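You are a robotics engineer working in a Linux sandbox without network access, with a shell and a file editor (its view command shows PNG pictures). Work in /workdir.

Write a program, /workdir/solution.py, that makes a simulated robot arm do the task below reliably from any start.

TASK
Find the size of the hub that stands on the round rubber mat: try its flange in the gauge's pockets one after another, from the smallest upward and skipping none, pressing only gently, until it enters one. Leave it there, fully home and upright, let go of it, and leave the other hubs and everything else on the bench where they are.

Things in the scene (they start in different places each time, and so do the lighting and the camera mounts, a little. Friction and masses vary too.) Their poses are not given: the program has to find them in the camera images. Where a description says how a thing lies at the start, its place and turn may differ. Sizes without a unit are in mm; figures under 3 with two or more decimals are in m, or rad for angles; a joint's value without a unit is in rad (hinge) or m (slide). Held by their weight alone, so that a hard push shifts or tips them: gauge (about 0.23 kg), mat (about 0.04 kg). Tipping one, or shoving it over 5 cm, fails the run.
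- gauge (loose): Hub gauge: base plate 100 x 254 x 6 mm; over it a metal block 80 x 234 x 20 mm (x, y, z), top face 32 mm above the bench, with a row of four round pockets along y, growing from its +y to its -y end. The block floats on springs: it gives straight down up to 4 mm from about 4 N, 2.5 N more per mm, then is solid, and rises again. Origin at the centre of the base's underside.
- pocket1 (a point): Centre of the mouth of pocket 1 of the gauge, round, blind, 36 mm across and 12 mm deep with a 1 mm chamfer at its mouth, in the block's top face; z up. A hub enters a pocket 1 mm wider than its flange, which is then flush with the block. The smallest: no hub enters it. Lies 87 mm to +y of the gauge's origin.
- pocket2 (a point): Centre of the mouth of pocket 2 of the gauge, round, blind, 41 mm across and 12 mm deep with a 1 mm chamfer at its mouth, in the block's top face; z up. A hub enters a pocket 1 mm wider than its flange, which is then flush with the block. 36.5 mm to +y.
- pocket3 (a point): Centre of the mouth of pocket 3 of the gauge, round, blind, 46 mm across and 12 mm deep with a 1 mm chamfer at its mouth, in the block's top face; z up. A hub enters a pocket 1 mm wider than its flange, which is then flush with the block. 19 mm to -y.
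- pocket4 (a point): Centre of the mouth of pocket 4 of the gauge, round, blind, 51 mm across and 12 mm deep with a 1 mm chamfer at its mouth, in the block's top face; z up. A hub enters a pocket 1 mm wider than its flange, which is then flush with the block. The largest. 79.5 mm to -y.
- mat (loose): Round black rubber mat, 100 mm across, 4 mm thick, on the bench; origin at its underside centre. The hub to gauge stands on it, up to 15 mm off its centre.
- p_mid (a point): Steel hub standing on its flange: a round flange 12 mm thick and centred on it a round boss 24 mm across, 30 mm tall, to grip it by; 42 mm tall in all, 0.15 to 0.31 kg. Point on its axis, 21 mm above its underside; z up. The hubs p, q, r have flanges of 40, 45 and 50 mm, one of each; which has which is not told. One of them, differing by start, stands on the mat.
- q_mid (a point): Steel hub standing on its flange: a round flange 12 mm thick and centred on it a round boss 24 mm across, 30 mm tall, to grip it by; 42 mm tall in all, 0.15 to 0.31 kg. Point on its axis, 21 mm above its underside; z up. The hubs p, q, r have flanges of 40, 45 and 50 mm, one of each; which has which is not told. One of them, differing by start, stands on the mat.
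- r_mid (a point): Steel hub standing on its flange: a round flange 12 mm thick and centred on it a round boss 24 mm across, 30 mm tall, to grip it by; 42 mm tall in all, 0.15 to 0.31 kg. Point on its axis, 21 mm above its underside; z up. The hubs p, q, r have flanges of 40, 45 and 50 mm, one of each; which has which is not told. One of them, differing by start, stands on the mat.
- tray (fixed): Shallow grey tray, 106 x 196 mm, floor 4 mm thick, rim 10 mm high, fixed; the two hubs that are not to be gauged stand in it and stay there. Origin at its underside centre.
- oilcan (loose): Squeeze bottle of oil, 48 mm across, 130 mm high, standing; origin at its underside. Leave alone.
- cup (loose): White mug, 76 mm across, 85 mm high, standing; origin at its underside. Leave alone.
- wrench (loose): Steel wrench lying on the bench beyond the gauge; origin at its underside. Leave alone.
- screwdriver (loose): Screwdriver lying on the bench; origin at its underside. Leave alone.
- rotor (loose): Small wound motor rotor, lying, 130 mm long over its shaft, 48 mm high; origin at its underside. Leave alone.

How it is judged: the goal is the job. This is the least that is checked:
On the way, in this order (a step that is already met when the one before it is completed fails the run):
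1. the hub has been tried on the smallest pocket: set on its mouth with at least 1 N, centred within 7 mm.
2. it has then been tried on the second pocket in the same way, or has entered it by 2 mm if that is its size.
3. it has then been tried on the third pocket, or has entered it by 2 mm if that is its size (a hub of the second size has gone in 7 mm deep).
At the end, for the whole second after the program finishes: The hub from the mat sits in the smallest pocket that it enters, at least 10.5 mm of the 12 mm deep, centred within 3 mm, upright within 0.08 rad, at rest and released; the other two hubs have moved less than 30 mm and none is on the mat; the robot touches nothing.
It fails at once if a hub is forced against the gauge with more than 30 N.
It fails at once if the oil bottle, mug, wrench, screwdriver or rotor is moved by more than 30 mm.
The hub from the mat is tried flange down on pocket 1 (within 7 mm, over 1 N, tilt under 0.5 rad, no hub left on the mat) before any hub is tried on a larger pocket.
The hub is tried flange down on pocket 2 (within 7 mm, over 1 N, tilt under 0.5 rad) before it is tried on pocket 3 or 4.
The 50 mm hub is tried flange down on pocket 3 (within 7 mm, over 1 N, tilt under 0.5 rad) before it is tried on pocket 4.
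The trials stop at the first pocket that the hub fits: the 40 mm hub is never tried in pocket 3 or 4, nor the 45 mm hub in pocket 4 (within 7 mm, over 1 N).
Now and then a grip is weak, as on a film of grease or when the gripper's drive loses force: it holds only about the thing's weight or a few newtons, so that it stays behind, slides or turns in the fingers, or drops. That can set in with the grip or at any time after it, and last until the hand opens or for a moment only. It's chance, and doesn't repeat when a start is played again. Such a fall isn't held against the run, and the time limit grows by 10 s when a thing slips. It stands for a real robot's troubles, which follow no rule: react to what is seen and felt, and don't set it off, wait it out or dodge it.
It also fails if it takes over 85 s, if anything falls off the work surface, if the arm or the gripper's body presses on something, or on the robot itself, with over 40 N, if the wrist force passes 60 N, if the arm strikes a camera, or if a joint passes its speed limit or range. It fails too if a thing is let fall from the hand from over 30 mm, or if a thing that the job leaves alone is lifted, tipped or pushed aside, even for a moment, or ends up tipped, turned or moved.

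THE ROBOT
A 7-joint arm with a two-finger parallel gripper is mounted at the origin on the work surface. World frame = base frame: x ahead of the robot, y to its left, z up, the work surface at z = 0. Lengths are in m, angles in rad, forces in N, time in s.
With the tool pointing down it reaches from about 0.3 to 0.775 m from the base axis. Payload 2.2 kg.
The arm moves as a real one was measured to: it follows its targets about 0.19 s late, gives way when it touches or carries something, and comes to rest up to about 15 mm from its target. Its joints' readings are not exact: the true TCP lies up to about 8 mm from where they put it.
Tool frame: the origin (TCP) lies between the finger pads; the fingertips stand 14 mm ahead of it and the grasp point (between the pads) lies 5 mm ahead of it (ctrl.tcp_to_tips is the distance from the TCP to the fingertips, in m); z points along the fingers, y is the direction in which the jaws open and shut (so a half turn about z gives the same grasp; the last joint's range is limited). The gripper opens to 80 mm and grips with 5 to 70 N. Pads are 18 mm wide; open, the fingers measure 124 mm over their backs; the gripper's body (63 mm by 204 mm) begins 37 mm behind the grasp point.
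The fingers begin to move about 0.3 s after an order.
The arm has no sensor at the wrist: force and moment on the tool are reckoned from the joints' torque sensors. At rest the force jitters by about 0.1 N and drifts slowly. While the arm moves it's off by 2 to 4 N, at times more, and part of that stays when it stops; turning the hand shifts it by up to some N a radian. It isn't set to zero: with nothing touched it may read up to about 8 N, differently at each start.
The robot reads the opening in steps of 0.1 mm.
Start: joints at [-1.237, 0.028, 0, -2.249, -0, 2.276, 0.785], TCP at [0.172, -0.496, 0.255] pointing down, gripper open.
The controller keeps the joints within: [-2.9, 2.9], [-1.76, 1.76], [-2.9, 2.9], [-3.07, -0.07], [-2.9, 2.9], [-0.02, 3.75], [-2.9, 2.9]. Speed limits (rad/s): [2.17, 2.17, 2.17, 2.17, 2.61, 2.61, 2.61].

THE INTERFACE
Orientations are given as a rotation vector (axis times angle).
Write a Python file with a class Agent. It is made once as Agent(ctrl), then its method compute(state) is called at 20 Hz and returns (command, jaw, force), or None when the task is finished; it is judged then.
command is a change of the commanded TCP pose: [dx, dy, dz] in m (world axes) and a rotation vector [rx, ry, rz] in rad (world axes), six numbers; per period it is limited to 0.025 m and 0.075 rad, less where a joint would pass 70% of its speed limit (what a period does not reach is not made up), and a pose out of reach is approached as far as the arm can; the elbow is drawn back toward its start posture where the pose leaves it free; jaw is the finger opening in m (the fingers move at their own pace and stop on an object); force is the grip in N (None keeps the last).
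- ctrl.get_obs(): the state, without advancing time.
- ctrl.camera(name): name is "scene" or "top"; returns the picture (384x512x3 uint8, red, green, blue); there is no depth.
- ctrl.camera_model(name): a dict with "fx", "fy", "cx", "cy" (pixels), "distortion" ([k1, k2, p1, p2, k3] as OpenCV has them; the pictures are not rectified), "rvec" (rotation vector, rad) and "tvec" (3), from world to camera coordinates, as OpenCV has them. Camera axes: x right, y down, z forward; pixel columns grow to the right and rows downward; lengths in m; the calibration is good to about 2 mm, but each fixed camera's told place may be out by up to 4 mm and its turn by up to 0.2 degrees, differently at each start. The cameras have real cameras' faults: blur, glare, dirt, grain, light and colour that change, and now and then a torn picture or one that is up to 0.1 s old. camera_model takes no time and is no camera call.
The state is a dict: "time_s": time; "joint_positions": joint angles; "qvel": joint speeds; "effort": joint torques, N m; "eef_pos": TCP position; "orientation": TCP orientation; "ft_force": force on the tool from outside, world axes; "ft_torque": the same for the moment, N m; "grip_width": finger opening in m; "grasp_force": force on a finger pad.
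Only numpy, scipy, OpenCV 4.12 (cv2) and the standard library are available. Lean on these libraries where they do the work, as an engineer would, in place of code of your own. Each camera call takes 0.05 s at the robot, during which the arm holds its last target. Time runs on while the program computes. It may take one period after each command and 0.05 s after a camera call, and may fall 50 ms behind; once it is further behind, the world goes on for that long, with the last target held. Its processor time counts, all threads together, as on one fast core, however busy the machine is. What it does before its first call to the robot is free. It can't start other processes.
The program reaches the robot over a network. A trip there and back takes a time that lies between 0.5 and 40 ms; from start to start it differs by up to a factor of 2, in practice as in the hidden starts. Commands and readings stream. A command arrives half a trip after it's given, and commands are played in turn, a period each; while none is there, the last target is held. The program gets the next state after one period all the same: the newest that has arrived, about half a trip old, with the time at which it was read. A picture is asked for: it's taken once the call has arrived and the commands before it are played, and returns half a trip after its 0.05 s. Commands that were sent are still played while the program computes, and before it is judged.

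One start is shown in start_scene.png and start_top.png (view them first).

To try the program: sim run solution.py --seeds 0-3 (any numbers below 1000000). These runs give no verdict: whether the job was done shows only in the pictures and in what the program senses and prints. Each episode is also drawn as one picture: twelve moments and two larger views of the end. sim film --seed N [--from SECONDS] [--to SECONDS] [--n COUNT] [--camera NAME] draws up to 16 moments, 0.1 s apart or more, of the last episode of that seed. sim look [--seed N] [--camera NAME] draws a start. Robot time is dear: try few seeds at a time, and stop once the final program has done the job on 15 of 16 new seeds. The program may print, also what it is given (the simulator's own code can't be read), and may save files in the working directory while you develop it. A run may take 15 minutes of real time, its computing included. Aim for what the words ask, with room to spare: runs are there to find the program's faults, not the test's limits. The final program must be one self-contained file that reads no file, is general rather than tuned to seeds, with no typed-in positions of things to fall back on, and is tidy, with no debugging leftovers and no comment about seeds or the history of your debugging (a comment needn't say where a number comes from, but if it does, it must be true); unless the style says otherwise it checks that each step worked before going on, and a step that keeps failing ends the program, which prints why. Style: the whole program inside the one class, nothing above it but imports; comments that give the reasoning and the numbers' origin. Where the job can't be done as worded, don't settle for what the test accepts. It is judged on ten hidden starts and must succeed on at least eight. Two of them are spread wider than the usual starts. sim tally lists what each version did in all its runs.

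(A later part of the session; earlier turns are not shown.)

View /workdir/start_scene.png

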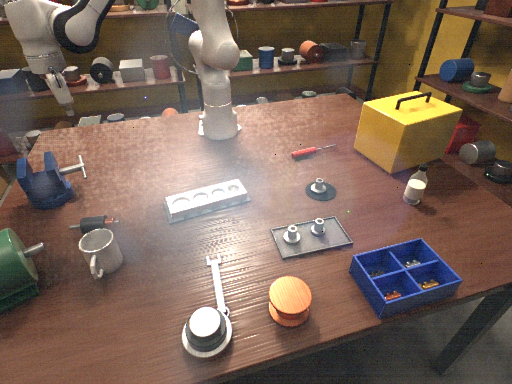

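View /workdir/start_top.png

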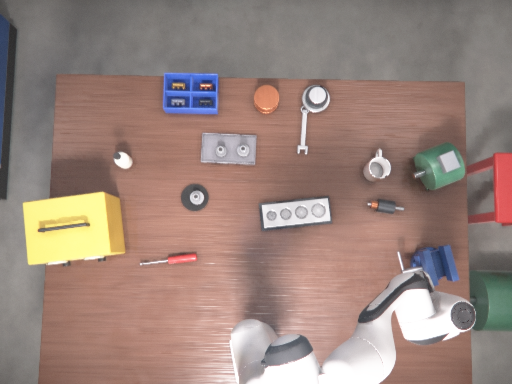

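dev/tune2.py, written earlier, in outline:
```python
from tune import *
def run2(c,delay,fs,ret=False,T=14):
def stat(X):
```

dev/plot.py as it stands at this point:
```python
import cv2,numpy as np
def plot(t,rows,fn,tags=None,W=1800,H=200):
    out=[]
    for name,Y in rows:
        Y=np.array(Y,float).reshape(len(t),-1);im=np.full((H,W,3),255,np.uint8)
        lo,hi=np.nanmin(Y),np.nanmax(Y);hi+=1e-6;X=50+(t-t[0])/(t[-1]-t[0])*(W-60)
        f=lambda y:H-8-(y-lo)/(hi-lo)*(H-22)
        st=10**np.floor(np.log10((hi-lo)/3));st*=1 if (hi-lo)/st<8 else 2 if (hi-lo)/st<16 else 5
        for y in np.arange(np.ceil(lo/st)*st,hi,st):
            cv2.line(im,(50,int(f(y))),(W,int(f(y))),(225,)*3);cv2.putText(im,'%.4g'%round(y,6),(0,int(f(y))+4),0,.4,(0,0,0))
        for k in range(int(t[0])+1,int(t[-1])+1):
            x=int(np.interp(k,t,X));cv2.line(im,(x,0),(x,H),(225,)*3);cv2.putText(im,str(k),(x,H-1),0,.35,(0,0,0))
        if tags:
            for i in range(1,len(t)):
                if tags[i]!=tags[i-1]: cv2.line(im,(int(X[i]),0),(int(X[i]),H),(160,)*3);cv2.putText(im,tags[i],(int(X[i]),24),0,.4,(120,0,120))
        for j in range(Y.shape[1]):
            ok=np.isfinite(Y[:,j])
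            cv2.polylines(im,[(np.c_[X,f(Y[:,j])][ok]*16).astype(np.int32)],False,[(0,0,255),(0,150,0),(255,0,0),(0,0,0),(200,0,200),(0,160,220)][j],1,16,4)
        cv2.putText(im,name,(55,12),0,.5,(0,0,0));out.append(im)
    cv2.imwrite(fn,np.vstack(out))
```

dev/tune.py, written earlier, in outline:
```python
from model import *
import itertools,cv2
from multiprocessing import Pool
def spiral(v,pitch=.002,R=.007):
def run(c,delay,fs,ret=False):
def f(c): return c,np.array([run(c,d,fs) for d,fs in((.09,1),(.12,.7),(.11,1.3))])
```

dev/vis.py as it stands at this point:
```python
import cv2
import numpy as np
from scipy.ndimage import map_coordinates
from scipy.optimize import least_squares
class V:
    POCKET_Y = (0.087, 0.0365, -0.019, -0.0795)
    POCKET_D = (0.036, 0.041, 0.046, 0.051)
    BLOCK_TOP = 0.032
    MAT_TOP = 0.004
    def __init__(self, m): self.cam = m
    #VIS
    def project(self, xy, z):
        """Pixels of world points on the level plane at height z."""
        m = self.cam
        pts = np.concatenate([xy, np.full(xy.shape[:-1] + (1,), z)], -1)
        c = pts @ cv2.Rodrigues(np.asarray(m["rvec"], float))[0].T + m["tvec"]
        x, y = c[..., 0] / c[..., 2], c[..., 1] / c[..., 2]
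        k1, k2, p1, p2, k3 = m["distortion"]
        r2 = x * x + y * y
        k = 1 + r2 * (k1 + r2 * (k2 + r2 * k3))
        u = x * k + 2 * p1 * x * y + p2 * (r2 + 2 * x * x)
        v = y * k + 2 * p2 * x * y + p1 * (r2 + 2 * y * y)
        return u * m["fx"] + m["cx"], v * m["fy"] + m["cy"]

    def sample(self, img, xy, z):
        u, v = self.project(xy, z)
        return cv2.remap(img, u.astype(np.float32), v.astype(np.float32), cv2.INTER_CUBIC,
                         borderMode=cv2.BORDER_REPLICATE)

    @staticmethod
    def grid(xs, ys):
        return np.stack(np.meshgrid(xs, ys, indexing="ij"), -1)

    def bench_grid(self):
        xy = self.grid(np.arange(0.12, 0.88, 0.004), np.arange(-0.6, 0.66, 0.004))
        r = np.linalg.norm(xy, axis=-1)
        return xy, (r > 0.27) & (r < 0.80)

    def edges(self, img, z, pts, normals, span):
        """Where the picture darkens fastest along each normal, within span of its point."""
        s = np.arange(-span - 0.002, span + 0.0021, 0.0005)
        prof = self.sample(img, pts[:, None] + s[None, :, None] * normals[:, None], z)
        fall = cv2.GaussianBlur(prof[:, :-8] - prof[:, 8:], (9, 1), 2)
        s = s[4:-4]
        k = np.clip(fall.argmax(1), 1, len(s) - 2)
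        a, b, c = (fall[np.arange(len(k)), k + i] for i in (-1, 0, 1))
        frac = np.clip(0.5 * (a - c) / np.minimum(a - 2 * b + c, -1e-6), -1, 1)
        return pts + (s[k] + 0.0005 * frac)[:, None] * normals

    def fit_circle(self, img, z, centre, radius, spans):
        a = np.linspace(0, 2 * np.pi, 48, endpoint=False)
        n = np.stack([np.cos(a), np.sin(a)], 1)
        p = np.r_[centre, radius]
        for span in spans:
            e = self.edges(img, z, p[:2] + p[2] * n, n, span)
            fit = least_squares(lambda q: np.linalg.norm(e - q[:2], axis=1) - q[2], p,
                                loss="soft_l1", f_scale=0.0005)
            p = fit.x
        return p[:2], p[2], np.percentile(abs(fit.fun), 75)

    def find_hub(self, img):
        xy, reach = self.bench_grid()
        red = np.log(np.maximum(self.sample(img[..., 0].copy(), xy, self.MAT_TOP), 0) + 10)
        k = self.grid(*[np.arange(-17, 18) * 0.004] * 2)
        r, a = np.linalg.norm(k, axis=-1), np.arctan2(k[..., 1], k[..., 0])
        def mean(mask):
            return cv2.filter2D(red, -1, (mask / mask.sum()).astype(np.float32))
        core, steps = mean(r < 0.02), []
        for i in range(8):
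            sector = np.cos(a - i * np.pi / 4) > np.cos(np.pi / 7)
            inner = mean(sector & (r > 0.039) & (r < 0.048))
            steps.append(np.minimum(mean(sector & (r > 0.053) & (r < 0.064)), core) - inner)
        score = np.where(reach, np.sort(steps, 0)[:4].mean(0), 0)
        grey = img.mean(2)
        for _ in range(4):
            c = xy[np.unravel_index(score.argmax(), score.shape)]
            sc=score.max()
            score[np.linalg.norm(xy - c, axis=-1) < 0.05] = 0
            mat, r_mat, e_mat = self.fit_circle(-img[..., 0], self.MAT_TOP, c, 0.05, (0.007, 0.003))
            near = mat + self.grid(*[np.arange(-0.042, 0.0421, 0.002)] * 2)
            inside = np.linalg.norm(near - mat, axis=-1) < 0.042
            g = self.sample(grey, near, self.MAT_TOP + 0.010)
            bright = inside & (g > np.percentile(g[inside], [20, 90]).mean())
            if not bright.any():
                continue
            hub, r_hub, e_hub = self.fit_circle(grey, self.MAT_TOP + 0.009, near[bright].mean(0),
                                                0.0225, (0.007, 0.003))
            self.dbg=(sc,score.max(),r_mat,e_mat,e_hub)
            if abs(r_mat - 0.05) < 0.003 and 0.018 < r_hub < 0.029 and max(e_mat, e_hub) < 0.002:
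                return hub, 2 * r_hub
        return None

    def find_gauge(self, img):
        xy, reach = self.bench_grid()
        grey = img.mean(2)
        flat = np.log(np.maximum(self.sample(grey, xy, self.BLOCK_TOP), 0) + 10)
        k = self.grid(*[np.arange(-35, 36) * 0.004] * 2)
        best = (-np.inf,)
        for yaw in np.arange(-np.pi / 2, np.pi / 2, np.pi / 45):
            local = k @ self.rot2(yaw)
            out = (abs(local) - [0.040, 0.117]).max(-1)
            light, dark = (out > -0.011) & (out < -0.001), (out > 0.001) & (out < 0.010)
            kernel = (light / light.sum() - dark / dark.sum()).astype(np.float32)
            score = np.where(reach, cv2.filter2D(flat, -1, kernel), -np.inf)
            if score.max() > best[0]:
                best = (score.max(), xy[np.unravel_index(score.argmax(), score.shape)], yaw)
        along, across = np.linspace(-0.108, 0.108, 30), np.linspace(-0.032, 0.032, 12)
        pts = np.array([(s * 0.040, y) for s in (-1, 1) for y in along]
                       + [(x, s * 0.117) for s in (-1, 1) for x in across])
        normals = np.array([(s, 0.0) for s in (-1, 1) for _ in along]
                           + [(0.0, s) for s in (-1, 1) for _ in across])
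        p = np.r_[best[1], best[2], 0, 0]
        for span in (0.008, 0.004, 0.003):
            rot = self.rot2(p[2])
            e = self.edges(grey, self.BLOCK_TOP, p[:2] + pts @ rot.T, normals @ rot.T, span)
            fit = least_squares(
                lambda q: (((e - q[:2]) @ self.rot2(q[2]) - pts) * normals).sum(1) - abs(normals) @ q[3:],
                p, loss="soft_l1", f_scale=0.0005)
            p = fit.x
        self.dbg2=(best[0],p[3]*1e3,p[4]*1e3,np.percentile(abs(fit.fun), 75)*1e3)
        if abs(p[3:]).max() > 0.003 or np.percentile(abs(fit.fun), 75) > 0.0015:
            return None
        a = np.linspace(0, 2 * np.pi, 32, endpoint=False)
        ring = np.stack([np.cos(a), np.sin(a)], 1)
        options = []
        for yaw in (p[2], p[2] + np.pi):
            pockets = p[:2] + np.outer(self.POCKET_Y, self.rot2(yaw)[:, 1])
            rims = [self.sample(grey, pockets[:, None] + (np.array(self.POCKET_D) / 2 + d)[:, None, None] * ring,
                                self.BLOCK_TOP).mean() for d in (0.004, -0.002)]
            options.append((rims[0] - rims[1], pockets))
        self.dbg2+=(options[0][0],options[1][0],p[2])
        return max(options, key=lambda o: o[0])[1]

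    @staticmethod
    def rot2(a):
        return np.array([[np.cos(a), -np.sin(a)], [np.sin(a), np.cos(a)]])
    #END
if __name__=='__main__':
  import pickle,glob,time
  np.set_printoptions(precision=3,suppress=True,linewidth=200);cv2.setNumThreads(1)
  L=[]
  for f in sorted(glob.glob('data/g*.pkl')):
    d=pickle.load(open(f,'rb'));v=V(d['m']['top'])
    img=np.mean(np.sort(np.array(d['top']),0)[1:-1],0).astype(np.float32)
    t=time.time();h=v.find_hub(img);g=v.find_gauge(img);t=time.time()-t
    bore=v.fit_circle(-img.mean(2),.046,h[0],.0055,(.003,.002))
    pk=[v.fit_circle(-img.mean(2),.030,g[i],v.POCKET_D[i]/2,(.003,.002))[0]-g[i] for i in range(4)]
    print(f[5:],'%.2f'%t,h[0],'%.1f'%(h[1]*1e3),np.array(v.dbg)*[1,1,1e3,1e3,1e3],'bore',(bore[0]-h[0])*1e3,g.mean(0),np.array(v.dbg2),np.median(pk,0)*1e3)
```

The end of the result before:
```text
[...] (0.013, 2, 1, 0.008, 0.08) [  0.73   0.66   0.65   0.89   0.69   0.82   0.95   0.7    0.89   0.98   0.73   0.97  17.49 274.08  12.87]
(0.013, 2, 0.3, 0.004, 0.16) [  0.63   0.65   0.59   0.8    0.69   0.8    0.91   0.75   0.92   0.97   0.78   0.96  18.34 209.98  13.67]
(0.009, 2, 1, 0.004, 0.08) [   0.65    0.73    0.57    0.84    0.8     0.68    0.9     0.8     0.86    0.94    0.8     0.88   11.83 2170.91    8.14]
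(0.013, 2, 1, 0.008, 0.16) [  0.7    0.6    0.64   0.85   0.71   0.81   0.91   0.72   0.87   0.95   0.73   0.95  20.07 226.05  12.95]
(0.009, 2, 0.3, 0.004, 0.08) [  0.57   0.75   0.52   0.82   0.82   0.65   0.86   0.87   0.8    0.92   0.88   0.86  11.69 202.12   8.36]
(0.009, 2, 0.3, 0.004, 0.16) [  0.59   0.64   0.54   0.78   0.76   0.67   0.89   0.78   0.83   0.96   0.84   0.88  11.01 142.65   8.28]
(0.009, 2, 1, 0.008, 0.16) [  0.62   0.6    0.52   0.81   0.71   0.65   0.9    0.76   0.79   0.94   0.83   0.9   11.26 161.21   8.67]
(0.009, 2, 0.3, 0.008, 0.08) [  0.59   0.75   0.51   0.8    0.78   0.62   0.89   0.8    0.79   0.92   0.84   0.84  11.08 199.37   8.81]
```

```bash
cd /workdir; cat > dev/tune3.py <<'E'
from tune2 import *
def run3(c,delay,fs,T=14):
    v,kp,kc,L,leash,ki=c
    p=np.array(par);p[4]=delay;p[5:]*=fs;a=Arm(q,p,1.8*fs);a.bias=a.J.T@np.array([1,-1,0,0,0,0.])
    ax=np.arange(-.01,.0101,.0005);G=np.stack(np.meshgrid(ax,ax,indexing='ij'),-1)
    P=np.exp(-(G**2).sum(-1)/2/.003**2).astype(np.float32)
    x=np.zeros(6);X=[];Iz=0;xp=np.zeros(2);I=np.zeros(2);head=np.array([1.,0]);H=[]
    for i in range(int(T*20)):
        vel=(x[:2]-xp)/.05;xp=x[:2].copy();Iz-=.2*x[2]
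        P*=np.where(np.linalg.norm(G-xp,axis=-1)<.0011,.55,1)
        ah=xp+vel*.1;d=G-ah;r=np.linalg.norm(d,axis=-1)+1e-9
        sc=cv2.GaussianBlur(P,(0,0),1.2)*np.exp(-r/L)*(1.5+kc*(d@head)/r)*(r>.0008)
        t=G[np.unravel_index(sc.argmax(),sc.shape)];head=(t-ah)/np.linalg.norm(t-ah)
        I=.9*I+ki*(v*head-vel)*.05
        u=ah*kp+I+leash*head
        x=a.step(np.r_[u,Iz-x[2],0,0,0]);X.append(x[:2])
    return np.array(X)
def f3(c): return c,np.array([stat(run3(c,d,fs)) for d,fs in cases+((.125,.5),)])
if __name__=='__main__':
    np.set_printoptions(precision=2,suppress=True,linewidth=220)
    with Pool(4) as P: r=P.map(f3,list(itertools.product([.014],[.4,.7,.9],[.3,.8],[.005,.01],[.003,.005,.007],[1,2.5])))
    for c,o in sorted(r,key=lambda r:-r[1][:,1:4].mean())[:12]:print(c,o.T.ravel())
E
OMP_NUM_THREADS=1 python3 dev/tune3.py
```

```text
(0.014, 0.9, 0.3, 0.005, 0.007, 1) [ 0.76  0.77  0.69  0.76  0.9   0.91  0.86  0.9   0.94  0.97  0.89  0.94  0.97  0.98  0.93  0.97 22.6  35.19 12.49 41.9 ]
(0.014, 0.9, 0.8, 0.005, 0.007, 1) [ 0.79  0.84  0.63  0.76  0.9   0.93  0.8   0.84  0.95  0.96  0.9   0.93  0.97  0.99  0.94  0.97 22.64 41.99 13.67 50.39]
(0.014, 0.9, 0.3, 0.01, 0.007, 1) [ 0.78  0.75  0.64  0.75  0.91  0.92  0.81  0.85  0.94  0.94  0.89  0.93  0.97  0.98  0.94  0.94 22.55 34.24 11.59 46.37]
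(0.014, 0.9, 0.8, 0.01, 0.007, 1) [ 0.81  0.79  0.64  0.77  0.92  0.9   0.85  0.81  0.95  0.97  0.91  0.82  0.97  0.99  0.94  0.94 23.25 39.83 14.63 43.99]
(0.014, 0.7, 0.3, 0.01, 0.007, 1) [ 0.78  0.76  0.61  0.73  0.9   0.91  0.8   0.85  0.94  0.94  0.86  0.9   0.98  0.98  0.93  0.95 23.45 45.11 13.24 56.  ]
(0.014, 0.9, 0.8, 0.005, 0.005, 1) [ 0.65  0.66  0.49  0.84  0.86  0.88  0.65  0.92  0.93  0.94  0.8   0.95  0.95  0.98  0.87  0.98 12.85 18.21  8.81 31.6 ]
(0.014, 0.7, 0.8, 0.005, 0.007, 1) [ 0.71  0.66  0.67  0.64  0.91  0.74  0.84  0.76  0.96  0.9   0.9   0.86  0.98  0.96  0.92  0.94 23.37 49.17 12.87 63.16]
(0.014, 0.7, 0.8, 0.01, 0.007, 1) [ 0.79  0.75  0.63  0.72  0.89  0.87  0.81  0.81  0.95  0.93  0.87  0.83  0.97  0.97  0.92  0.83 25.01 47.84 12.16 52.38]
(0.014, 0.7, 0.3, 0.005, 0.007, 1) [ 0.78  0.79  0.69  0.69  0.89  0.91  0.84  0.76  0.94  0.94  0.89  0.77  0.97  0.97  0.92  0.84 21.98 42.18 12.97 52.46]
(0.014, 0.4, 0.8, 0.005, 0.007, 1) [ 0.75  0.68  0.67  0.66  0.85  0.86  0.78  0.83  0.92  0.88  0.88  0.89  0.95  0.94  0.9   0.91 26.4  75.97 12.62 97.75]
(0.014, 0.9, 0.3, 0.01, 0.005, 1) [ 0.64  0.7   0.53  0.78  0.82  0.86  0.69  0.95  0.89  0.94  0.77  0.97  0.94  0.97  0.77  0.98 11.43 19.65  7.1  30.4 ]
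(0.014, 0.7, 0.8, 0.005, 0.005, 1) [ 0.64  0.78  0.53  0.74  0.84  0.88  0.66  0.89  0.88  0.93  0.81  0.94  0.94  0.97  0.84  0.97 11.49 23.77  7.31 41.18]
```

```bash
cd /workdir; python3 - <<'E'
src=open('dev/vis.py').read()
vis=src[src.index('    #VIS\n')+9:src.index('    #END')]
head='''import cv2
import numpy as np
from scipy.optimize import least_squares
from scipy.spatial.transform import Rotation


class Agent:
    POCKET_Y = (0.087, 0.0365, -0.019, -0.0795)
    POCKET_D = (0.036, 0.041, 0.046, 0.051)
    BLOCK_TOP = 0.032
    MAT_TOP = 0.004
    FLANGE = 0.012
    BOSS = 0.024
    DT = 0.05
    LEVER = 0.23

    class Failure(Exception):
        pass

    class Slip(Exception):
        pass

    def __init__(self, ctrl):
        self.ctrl = ctrl
        self.cam = ctrl.camera_model("top")
        self.reach = ctrl.tcp_to_tips + self.FLANGE
        self.steps = self.job()
        self.sent = None
        self.jaw, self.grip = 0.07, 5.0
        self.holding = False
        self.shift = np.zeros(2)
        self.tilt = np.zeros(3)
        self.trim, self.turn_trim, self.nudge = np.zeros(3), np.zeros(3), np.zeros(3)
        self.past = []

    def compute(self, state):
        self.state = state
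        self.rot = Rotation.from_rotvec(state["orientation"])
        self.pos = state["eef_pos"] + self.rot.apply([0, 0, self.reach])
        if self.sent is None:
            self.sent = (np.array(state["eef_pos"]), self.rot)
            self.goal = self.pos.copy()
            x = self.rot.apply([1, 0, 0])
            self.yaw = np.arctan2(x[1], x[0])
        try:
            next(self.steps)
        except StopIteration:
            return None
        except self.Failure as why:
            print("Stopped:", why)
            return None
        rot = Rotation.from_rotvec(self.turn_trim) * self.attitude()
        tcp = self.goal + self.trim + self.nudge - self.attitude().apply([0, 0, self.reach])
        move, turn = tcp - self.sent[0], (rot * self.sent[1].inv()).as_rotvec()
        move *= min(1, 0.024 / max(np.linalg.norm(move), 1e-9))
        turn *= min(1, 0.072 / max(np.linalg.norm(turn), 1e-9))
        self.sent = (self.sent[0] + move, Rotation.from_rotvec(turn) * self.sent[1])
        return np.r_[move, turn], self.jaw, self.grip

    def attitude(self):
        return Rotation.from_rotvec(self.tilt) * Rotation.from_euler("xz", [np.pi, self.yaw])

    def tick(self, servo=(1, 1, 1), level=True):
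        self.past = self.past[-4:] + [(self.goal.copy(), self.attitude())]
        goal, attitude = self.past[0]
        servo = np.array(servo, bool)
        error = np.clip(goal - self.pos, -0.003, 0.003)
        self.trim = np.clip(self.trim + 0.15 * error * servo, -0.02, 0.02)
        self.nudge = np.where(servo, 0.7 * error, self.nudge)
        if level:
            off = np.clip((attitude * self.rot.inv()).as_rotvec(), -0.015, 0.015)
            self.turn_trim = np.clip(self.turn_trim + 0.1 * off, -0.04, 0.04)
        yield
        if self.holding and self.state["grip_width"] < 0.018:
            raise self.Slip("the hub left the fingers")

    def hold(self, seconds):
        for _ in range(round(seconds / self.DT)):
            yield from self.tick((0, 0, 0), False)

    def move(self, to, seconds, yaw=None, tilt=None, swing=False):
        a = np.r_[self.goal, self.yaw, self.tilt]
        b = np.r_[to, self.yaw if yaw is None else yaw, self.tilt if tilt is None else tilt]
        if swing:
            for p in (a, b):
                p[:2] = np.hypot(*p[:2]), np.arctan2(p[1], p[0])
        n = max(1, round(seconds / self.DT))
        for u in np.arange(1, n + 1) / n:
            p = a + (b - a) * u * u * (3 - 2 * u)
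            if swing:
                p[:2] = p[0] * np.cos(p[1]), p[0] * np.sin(p[1])
            self.goal, self.yaw, self.tilt = p[:3], p[3], p[4:]
            yield from self.tick()

    def settle(self, within, seconds):
        for _ in range(round(seconds / self.DT)):
            before = self.pos
            yield from self.tick()
            if np.linalg.norm(self.goal - self.pos) < within and np.linalg.norm(self.pos - before) < 0.0002:
                return

    def wrench(self):
        moment = self.state["ft_torque"]
        return np.array([-moment[1] / self.LEVER, moment[0] / self.LEVER, self.state["ft_force"][2]])

    def jaw_axis(self):
        return np.array([np.sin(self.yaw), -np.cos(self.yaw), 0.0])

    def touch_down(self, floor):
        heights, free = [], []
        while self.goal[2] > floor - 0.01 and self.pos[2] > floor:
            self.goal = self.goal - [0, 0, 0.0007]
            yield from self.tick((1, 1, 0))
            heights.append(self.pos[2])
            free.append(self.wrench())
            if len(free) > 8:
                self.zero = np.median(free[-18:-5], 0)
                push = (self.wrench() - self.zero)[2]
                if push > 7 or (push > 2.5 and heights[-4] - heights[-1] < 0.0007):
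                    return True
        return False

    def press(self, force):
        push = (self.wrench() - self.zero)[2]
        self.goal[2] -= np.clip(0.00016 * (force - push), -0.001, 0.001)
        return push

    def feel_boss(self):
        axis = self.jaw_axis()
        self.grip, self.jaw = 5.0, 0.056
        recent = []
        while self.state["grasp_force"] < 0.08:
            if self.state["grip_width"] < 0.016:
                return None
            recent = recent[-3:] + [self.wrench()]
            width, at = self.state["grip_width"], self.pos
            self.jaw = max(0.01, self.jaw - (0.0016 if self.jaw > 0.044 else 0.0008))
            yield from self.hold(self.DT)
        width = (width + self.state["grip_width"]) / 2
        base = np.mean(recent, 0)
        if abs((self.wrench() - base) @ axis) < 0.6:
            self.jaw -= 0.0008
            yield from self.hold(self.DT)
        side = -np.sign((self.wrench() - base) @ axis)
        boss = at + side * max(0, width - self.BOSS) / 2 * axis
        self.goal = self.goal + axis * ((boss - self.goal) @ axis)
        self.past = []
        for _ in range(60):
            self.jaw = max(0.01, self.jaw - 0.0008)
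            yield from self.tick()
            if self.state["grasp_force"] > 4:
                break
        self.note("feel", width, side, (self.wrench() - base), self.state["grip_width"])
        return boss

    def note(self, *a):
        pass

    def pick(self, hub, support):
        self.note("pick")
        axis = self.jaw_axis()
        self.jaw = 0.07
        yield from self.move([*(hub + self.shift), support + 0.010], 1.4)
        yield from self.settle(0.0012, 1.2)
        self.note("feel")
        boss = yield from self.feel_boss()
        if boss is None:
            raise self.Failure("no boss")
        self.jaw = 0.028
        yield from self.settle(0.0007, 0.6)
        self.note("flange")
        if not (yield from self.touch_down(support - 0.012)):
            raise self.Failure("no flange")
        self.jaw, self.grip = 0.01, 40.0
        for _ in range(14):
            self.press(2.0)
            yield from self.tick((1, 1, 0))
        self.shift = (self.pos + axis * ((boss - self.pos) @ axis))[:2] - hub
        self.rise = self.pos[2] - support
        self.note("held", self.shift * 1e3, self.rise * 1e3, self.state["grip_width"])
        self.holding = True

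    def unload(self):
        self.goal = self.pos.copy()
        self.past = []
        self.trim[2], self.nudge[2] = 0.006, 0

    def try_pocket(self, k, pocket):
        self.note("to%d" % k)
        top = self.BLOCK_TOP + self.rise
        u = self.jaw_axis()
        v = np.cross([0, 0, 1], u)
        centre = np.r_[pocket + self.shift, top]
        lean = 0.2
        start = centre - 0.008 * u + [0, 0, 0.014]
        far = np.linalg.norm((start - self.goal)[:2])
        yield from self.move([*start[:2], max(start[2], self.goal[2])], 0.8 + far * 3, tilt=lean * v)
        if self.goal[2] > start[2] + 0.001:
            yield from self.move(start, 0.6)
        self.note("down")
        yield from self.touch_down(top - 0.016)
        self.note("slide", (self.pos - centre) * 1e3)
        for i in range(90):
            self.press(5.5)
            f = self.wrench() - self.zero
            self.goal = self.goal + 0.00035 * u + 0.00025 * np.clip(f @ v, -3, 3) * v
            yield from self.tick((0, 0, 0))
            if (self.pos - centre) @ u > 0.005 or self.pos[2] < top - 0.005 or -f @ u > 6:
                break
        self.note("upright", (self.pos - centre) * 1e3)
        for i in range(40):
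            self.press(5.5)
            self.tilt = lean * v * max(0, 1 - i / 20)
            f = self.wrench() - self.zero
            self.goal[:2] += 0.0002 * np.clip(f[:2], -3, 3)
            yield from self.tick((0, 0, 0))
        self.note("result", (self.pos - centre) * 1e3)
        if self.pos[2] < top - 0.009:
            return True
        self.unload()
        self.trim[:2] = 0
        yield from self.move(self.goal + [0, 0, 0.012], 0.5)
        return False

    def look(self):
        shots = np.sort([self.ctrl.camera("top") for _ in range(7)], 0)
        return shots[2:-2].mean(0, dtype=np.float32)

    def job(self):
        img = self.look()
        hub, size = self.find_hub(img)
        pockets = self.find_gauge(img)
        self.note("seen", hub, size, pockets[0])
        yield
        yield from self.move([*hub, self.goal[2]], 2.8, yaw=np.radians(75), swing=True)
        yield from self.pick(hub, self.MAT_TOP)
        self.note("lift")
        self.unload()
        yield from self.move([*self.goal[:2], self.BLOCK_TOP + 0.03], 1.0)
        for k, pocket in enumerate(pockets):
            if (yield from self.try_pocket(k, pocket)):
                break
        self.note("release")
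        self.holding = False
        self.jaw = 0.05
        for _ in range(14):
            self.press(1.0)
            yield from self.tick((0, 0, 0))
        self.unload()
        yield from self.move(self.goal + [0, 0, 0.12], 1.0)

'''
open('solution.py','w').write(head+vis)
E
cat > dev/wrap.py <<'E'

import pickle as _pk
_Base=Agent
class Agent(_Base):
    def __init__(s,c):
        s.L=[];s.tag='';s.imgs=[];s.id=int(abs(c.camera_model('top')['tvec'][0])*1e7)%100000+100;s.pk0=None
        super().__init__(c);np.set_printoptions(precision=2,suppress=True,linewidth=200);s.N=[]
        for name in 'pick feel_boss touch_down slide_in straighten seat_home let_go recover try_pocket lift'.split():
            if hasattr(s,name) and not hasattr(_Base,'note'): setattr(s,name,s._w(name,getattr(s,name)))
    def _w(s,name,f):
        def g(*a,**k):
            s.tag=name[:6];r=yield from f(*a,**k);s.tag=''
            if name in('pick','slide_in','straighten','seat_home','recover'):
                s.note('>'+name,r,*(((s.pos-s.centre)*1e3,) if name not in('pick','recover') and hasattr(s,'centre') else (s.shift*1e3,getattr(s,'rise',0)*1e3,s.state['grip_width']*1e3)));s.tag=''
            return r
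        return g
    def note(s,t,*a):
        s.tag=t
        if a: print('%.1f'%s.state['time_s'],t,*[round(float(x),4) if isinstance(x,(float,np.floating)) else x for x in a])
    def look(s):
        im=super().look();s.imgs.append(im.astype(np.uint8));return im
    def find_gauge(s,*a):
        r=super().find_gauge(*a)
        if s.pk0 is None:s.pk0=r
        return r
    def job(s):
        print('id',s.id)
        try: yield from super().job()
        except s.Failure as e: print('FAIL',e);s.holding=False;return
        s.note('done',s.state['time_s'])
        if AFTER:
            yield from s.move([.25,-.42,.25],1.5,swing=True);yield from s.hold(.3)
            g=_Base.find_gauge(s,s.look())
            if g is not None: print('gauge moved',(g-s.pk0)[[0,3]].ravel()*1e3)
    def compute(s,st):
        try: r=super().compute(st)
        except Exception:
            import traceback;print(traceback.format_exc()[-900:]);r=None
        s.L.append(dict(st,pos=s.pos.copy(),goal=s.goal.copy(),cmd=s.goal+s.trim+s.nudge,w=s.wrench(),zero=getattr(s,'zero',np.zeros(3)),tag=s.tag,yaw=s.yaw,tilt=s.tilt.copy(),shift=s.shift.copy(),rise=getattr(s,'rise',0),jaw=s.jaw))
        if r is None:_pk.dump(dict(L=s.L,imgs=s.imgs,cam=s.cam,pockets=s.pk0),open('/workdir/logs/r%d.pkl'%s.id,'wb'))
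        return r
E
cat > run.sh <<'E'
#!/bin/bash
cd /workdir; { cat solution.py; echo "AFTER=${2:-1}"; cat dev/wrap.py; } > dev/t.py; sim run dev/t.py --seeds $1
E
chmod +x run.sh
cat > dev/a3.py <<'E'
import pickle,sys,numpy as np
from plot import plot
from scipy.spatial.transform import Rotation as Rot
d=pickle.load(open('logs/r%s.pkl'%sys.argv[1],'rb'));a,b=map(float,sys.argv[2:4])
l=[x for x in d['L'] if a<x['time_s']<b];A=lambda k:np.array([x[k] for x in l])
y=l[-1]['yaw'];u=np.array([np.sin(y),-np.cos(y),0]);B=np.array([u,np.cross([0,0,1],u),[0,0,1]]).T
p=A('pos');pk=d['pockets'];k=np.linalg.norm(p[:,None,:2]-pk,axis=2).argmin(1)
c=np.c_[pk[k]+A('shift'),.032+A('rise')]
if len(sys.argv)>5: c=p[len(p)//2]
r=np.clip((p-c)@B*1e3,-15,15);cm=np.clip((A('cmd')-c)@B*1e3,-20,20)
tl=Rot.from_rotvec(A('orientation')).apply([0,0,-1])@B
plot(A('time_s'),[('u,v,cmd',np.c_[r[:,:2],cm[:,:2]]),('z',np.c_[r[:,2],cm[:,2]]),('F uv',np.clip((A('w')-A('zero'))@B,-8,8)[:,:2]),('Fz',(A('w')-A('zero'))[:,2]),('tilt',tl[:,:2]),('grip',np.clip(np.c_[A('grip_width')*1e3,A('grasp_force')],0,50))],f'pics/{sys.argv[4]}.png',list(A('tag')),H=190)
E
./run.sh 0-1
```

```text
seed 0: ran (46.73 s, 0.87 s of it while the program computed)
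  peaks (forces smoothed over 0.04 s; joint_speed as a share of its limit): {'wrist_N': 8.72, 'joint_speed': 0.3}
  printed:
    id 57339
    0.0 seen [0.45 0.29] 0.0496 [ 0.44 -0.07]
    8.3 feel 0.025 1.0 [-0.53 -0.28  1.11] 0.0238
    11.0 held [ 0.38 -1.37] 4.3589 0.0232
    15.7 slide [-5.68  1.    2.57]
    18.2 upright [ 4.77 -2.05  1.53]
    20.2 result [ 6.36 -1.47 -0.63]
    23.4 slide [-5.61  1.43  1.02]
    25.6 upright [ 4.62 -2.33 -0.42]
    27.6 result [ 2.84 -3.53 -1.07]
    30.6 slide [-5.84  1.25  0.43]
    32.5 upright [ 4.26 -3.49 -1.37]
    34.5 result [ 0.91 -4.62 -0.92]
    37.7 slide [-6.1   0.38 -1.31]
    39.0 upright [ 1.8  -4.99 -5.55]
    41.0 result [  4.2   -4.95 -12.88]
    42.8 done 42.75
    gauge moved [20.4  -4.7   7.87 -0.39]
seed 1: ran (45.92 s, 1.11 s of it while the program computed)
  peaks (forces smoothed over 0.04 s; joint_speed as a share of its limit): {'wrist_N': 7.77, 'joint_speed': 0.37}
  printed:
    id 69615
    0.0 seen [0.41 0.35] 0.0401 [0.4  0.13]
    8.6 feel 0.0437 -1.0 [ 0.72 -0.38  0.58] 0.0238
    11.3 held [-9.81  1.36] 4.2366 0.0232
    16.0 slide [-6.79  2.06  1.47]
    17.7 upright [5.28 0.3  0.2 ]
    19.7 result [ 6.32  1.66 -1.24]
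    22.8 slide [-6.02  1.83  1.32]
    24.8 upright [ 5.26 -1.22 -1.08]
    26.8 result [ 4.48 -3.36 -2.28]
    29.8 slide [-6.05  1.57  1.03]
    31.6 upright [ 4.6  -2.45 -1.28]
    33.6 result [ 2.17 -4.01 -1.08]
    36.7 slide [-5.48  1.45  0.52]
    38.4 upright [ 4.14 -4.48 -2.86]
    40.4 result [  7.65  -8.27 -13.  ]
    42.1 done 42.0917
    gauge moved [ 0.19  0.7  -4.77 -0.59]
seed 0 drawn, picture: /workdir/pics/film_23_0.png
seed 1 drawn, picture: /workdir/pics/film_23_1.png
2 run
```

```bash
cd /workdir; python3 dev/a3.py 57339 14 43 a0; python3 dev/a3.py 69615 14 43 a1
```

View /workdir/pics/a0.png

View /workdir/pics/a1.png

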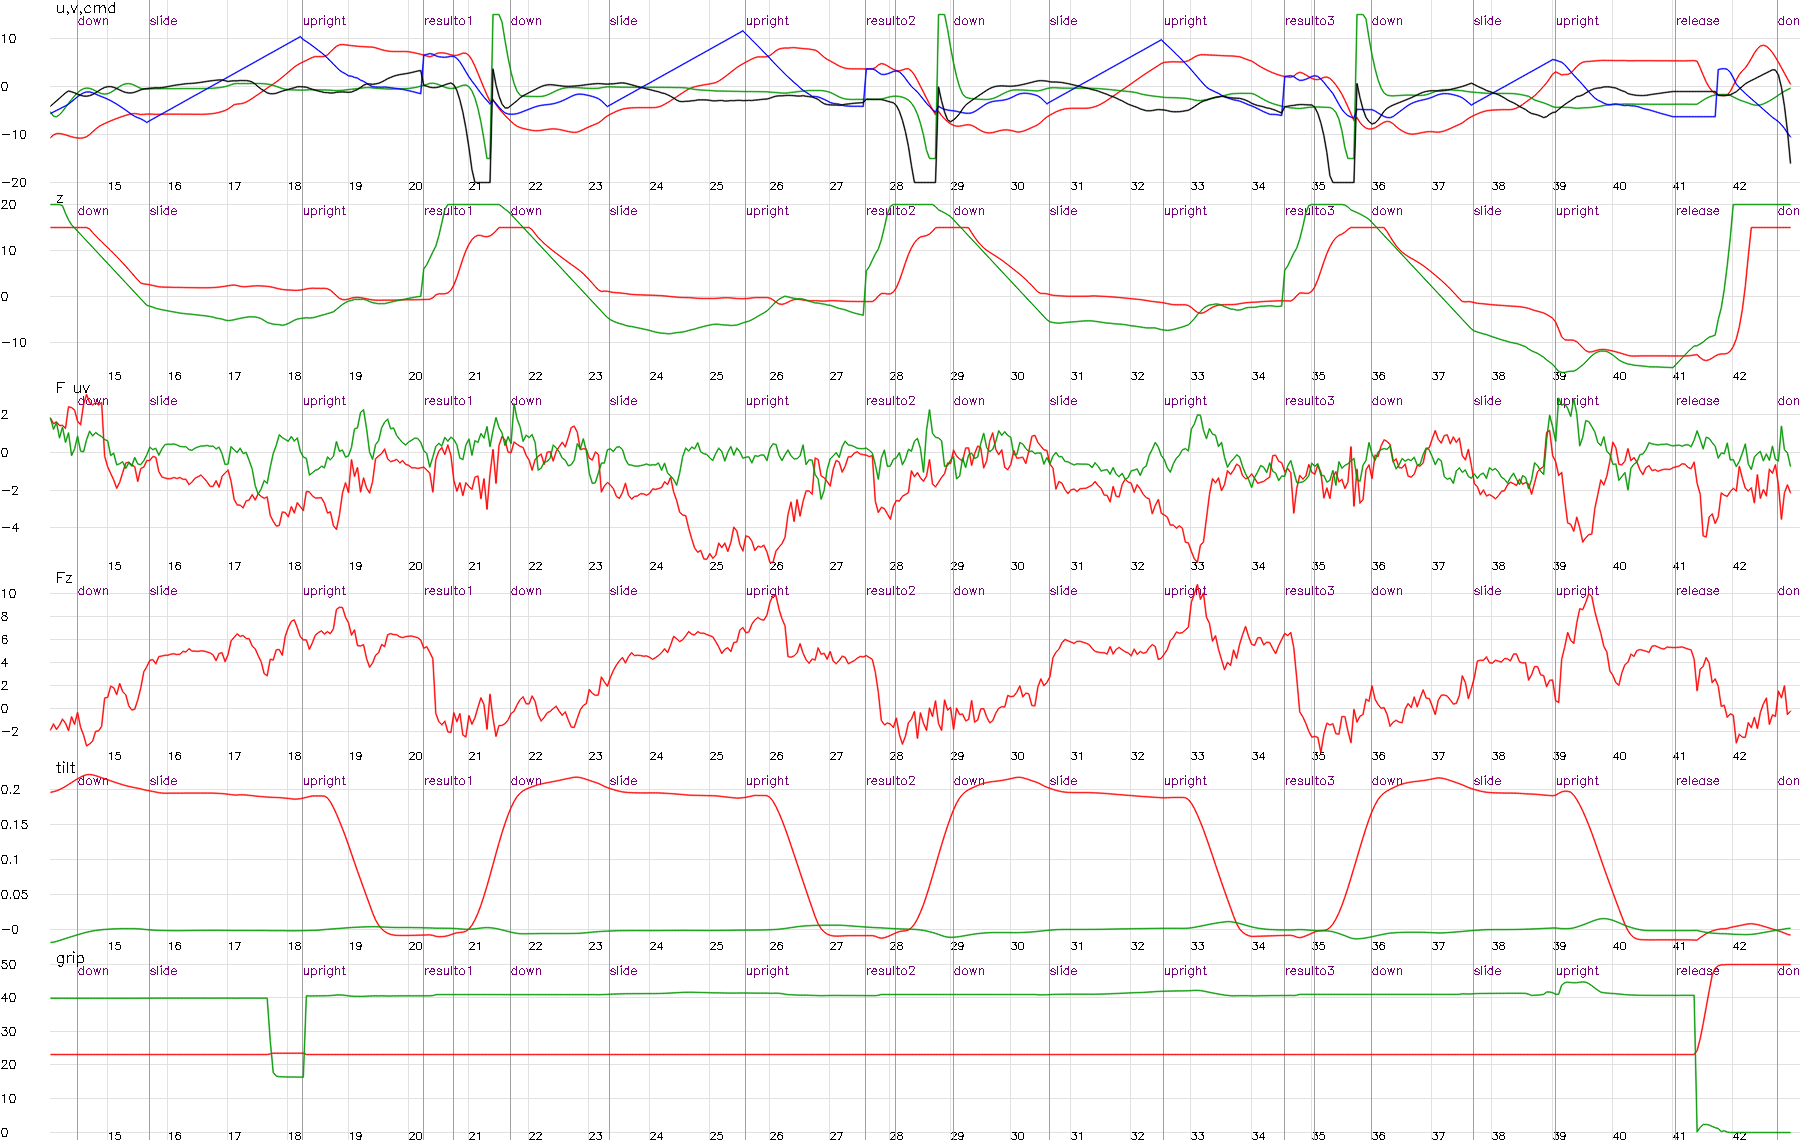

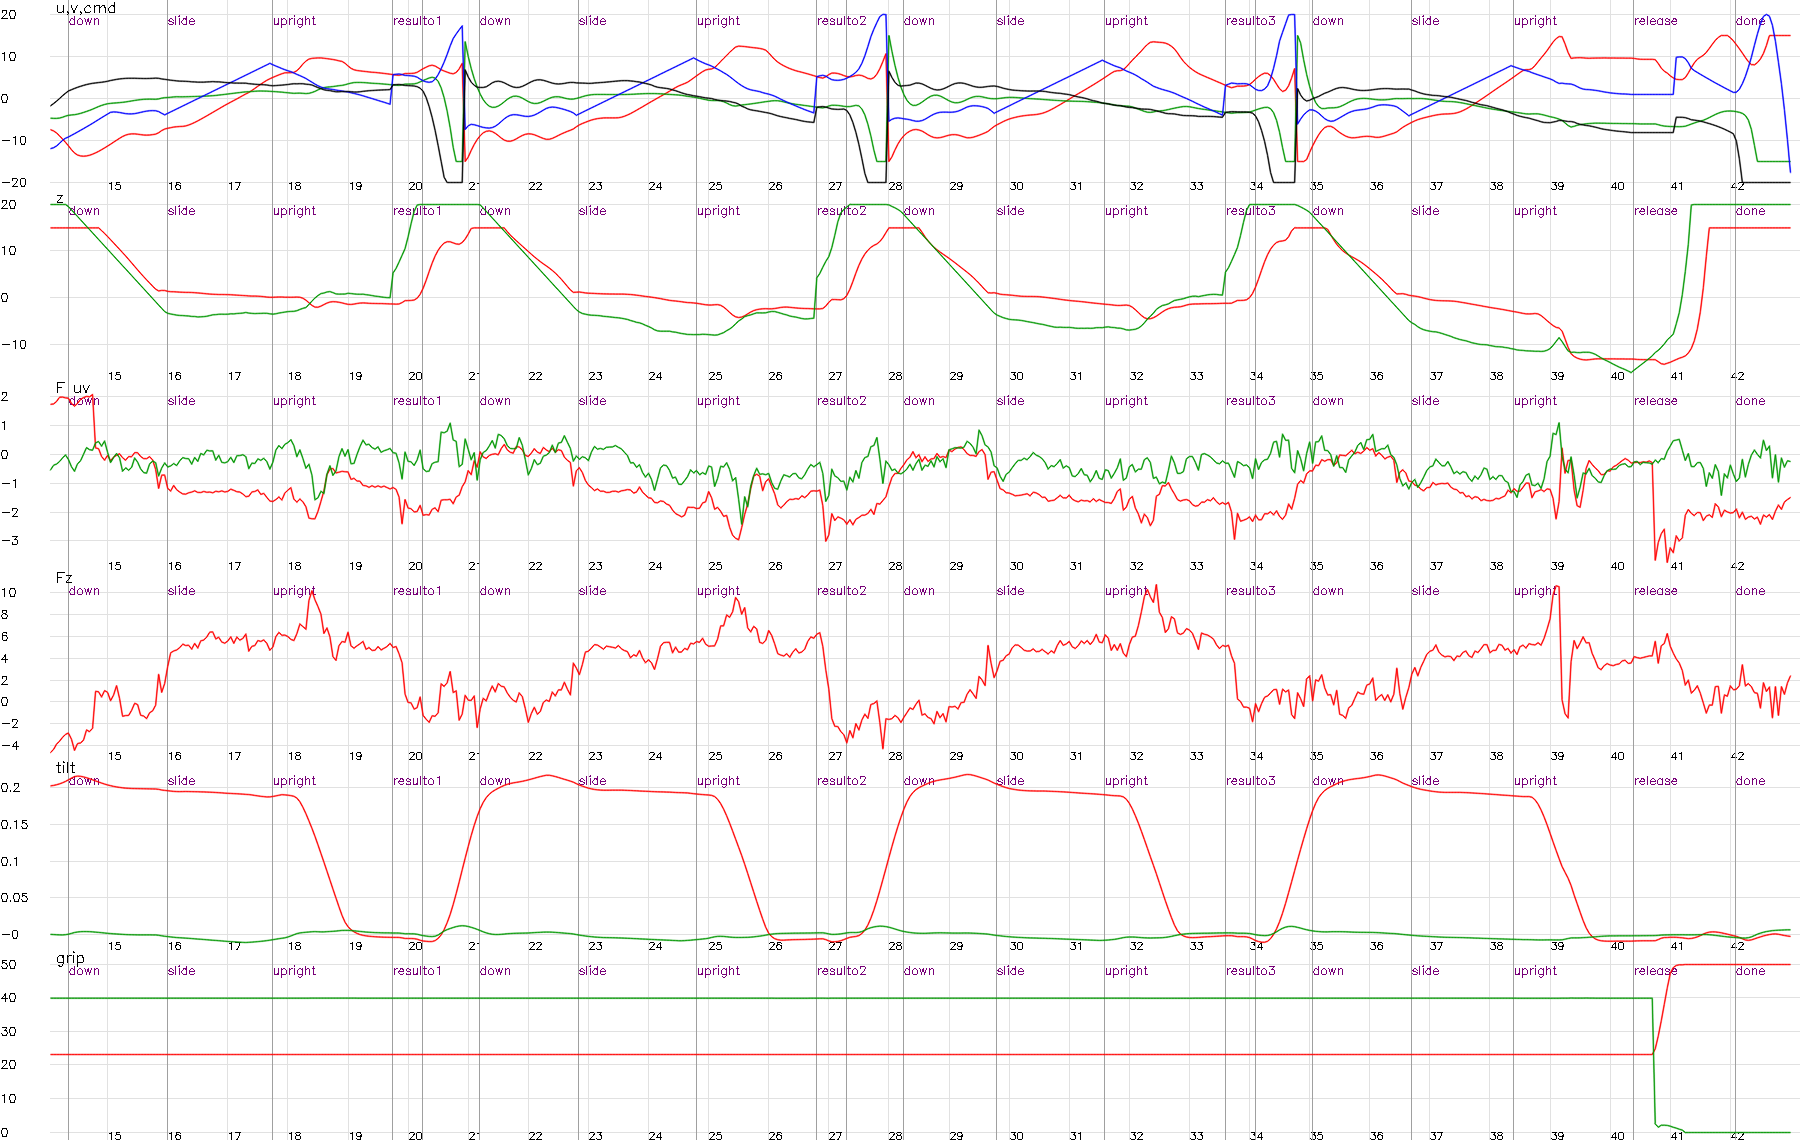

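```bash
cd /workdir; cat > dev/tune4.py <<'E'
from tune import *
def run4(c,ang,fs=1):
    fr,fu,fz,T=c
    p=np.array(par);p[5:]*=fs;a=Arm(q,p);u=np.array([np.cos(ang),np.sin(ang),0]);v=np.cross([0,0,1],u)
    def st(pos,th):
        x=a.step(np.r_[pos+.0256*th*u,th*v]);return x[:3]-.0256*np.cross(x[3:],[0,0,1]),x[3:]@v
    for i in range(15): st(np.array([0,0,.02]),-.1+i*.1/14)
    for i in range(30): st(np.array([0,0,.02-i*.02/29]),0)
    for i in range(30): x,t=st(u*i*.00035,0)
    c0=x+np.array([0,0,-x[2]]);x0=x;t0=t;E=[];n=int(T*20)
    for i in range(n+8):
        s=min(1,(i+1)/n);k=min(1,(i+1)/3)
        x,t=st(c0+(fu*u+[0,0,fz])*k,-.16*s-fr*k);E.append(x-x0)
    E=np.array(E);return np.array([abs(E@u).max(),abs(E@v).max(),abs(E[:,2]).max()])*1e3
def f4(c): return c,np.array([run4(c,a) for a in(.1,-.6,.7)])
if __name__=='__main__':
    np.set_printoptions(precision=1,suppress=True,linewidth=220)
    with Pool(4) as P: r=P.map(f4,list(itertools.product([0,.02,.04,.06,.08],[0,-.002,-.004,-.006,-.008],[-.002,0,.002,.004],[1.2])))
    print(r[1])
    for c,o in sorted(r,key=lambda r:r[1].sum())[:8]:print(c,o.ravel())
E
OMP_NUM_THREADS=1 python3 dev/tune4.py; python3 dev/a3.py 69615 3 13 a0 1
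```

View /workdir/pics/a0.png

```text
((0, 0, 0, 1.2), array([[3.6, 0. , 8.3],
       [1.9, 2.4, 7.9],
       [2.3, 2.4, 8.1]]))
(0.02, -0.002, 0.004, 1.2) [1.6 0.  4.4 0.8 2.7 4.1 0.8 2.5 4.1]
(0, -0.002, 0.004, 1.2) [1.6 0.  4.3 0.9 2.7 4.1 0.8 2.5 4.1]
(0.04, -0.002, 0.004, 1.2) [1.8 0.  4.7 0.8 2.6 4.2 0.8 2.4 4.3]
(0.06, -0.002, 0.004, 1.2) [2.6 0.  5.1 0.8 2.8 4.5 1.1 2.6 4.6]
(0, -0.004, 0.004, 1.2) [1.6 0.  4.3 2.8 2.7 4.1 2.3 2.5 4.2]
(0.02, -0.004, 0.004, 1.2) [1.5 0.  4.5 2.6 2.7 4.1 2.3 2.6 4.2]
(0.04, -0.004, 0.004, 1.2) [1.5 0.  4.9 2.6 2.8 4.4 2.3 2.7 4.5]
(0, 0, 0.004, 1.2) [3.6 0.  4.3 2.2 2.7 4.1 2.5 2.5 4.1]
```

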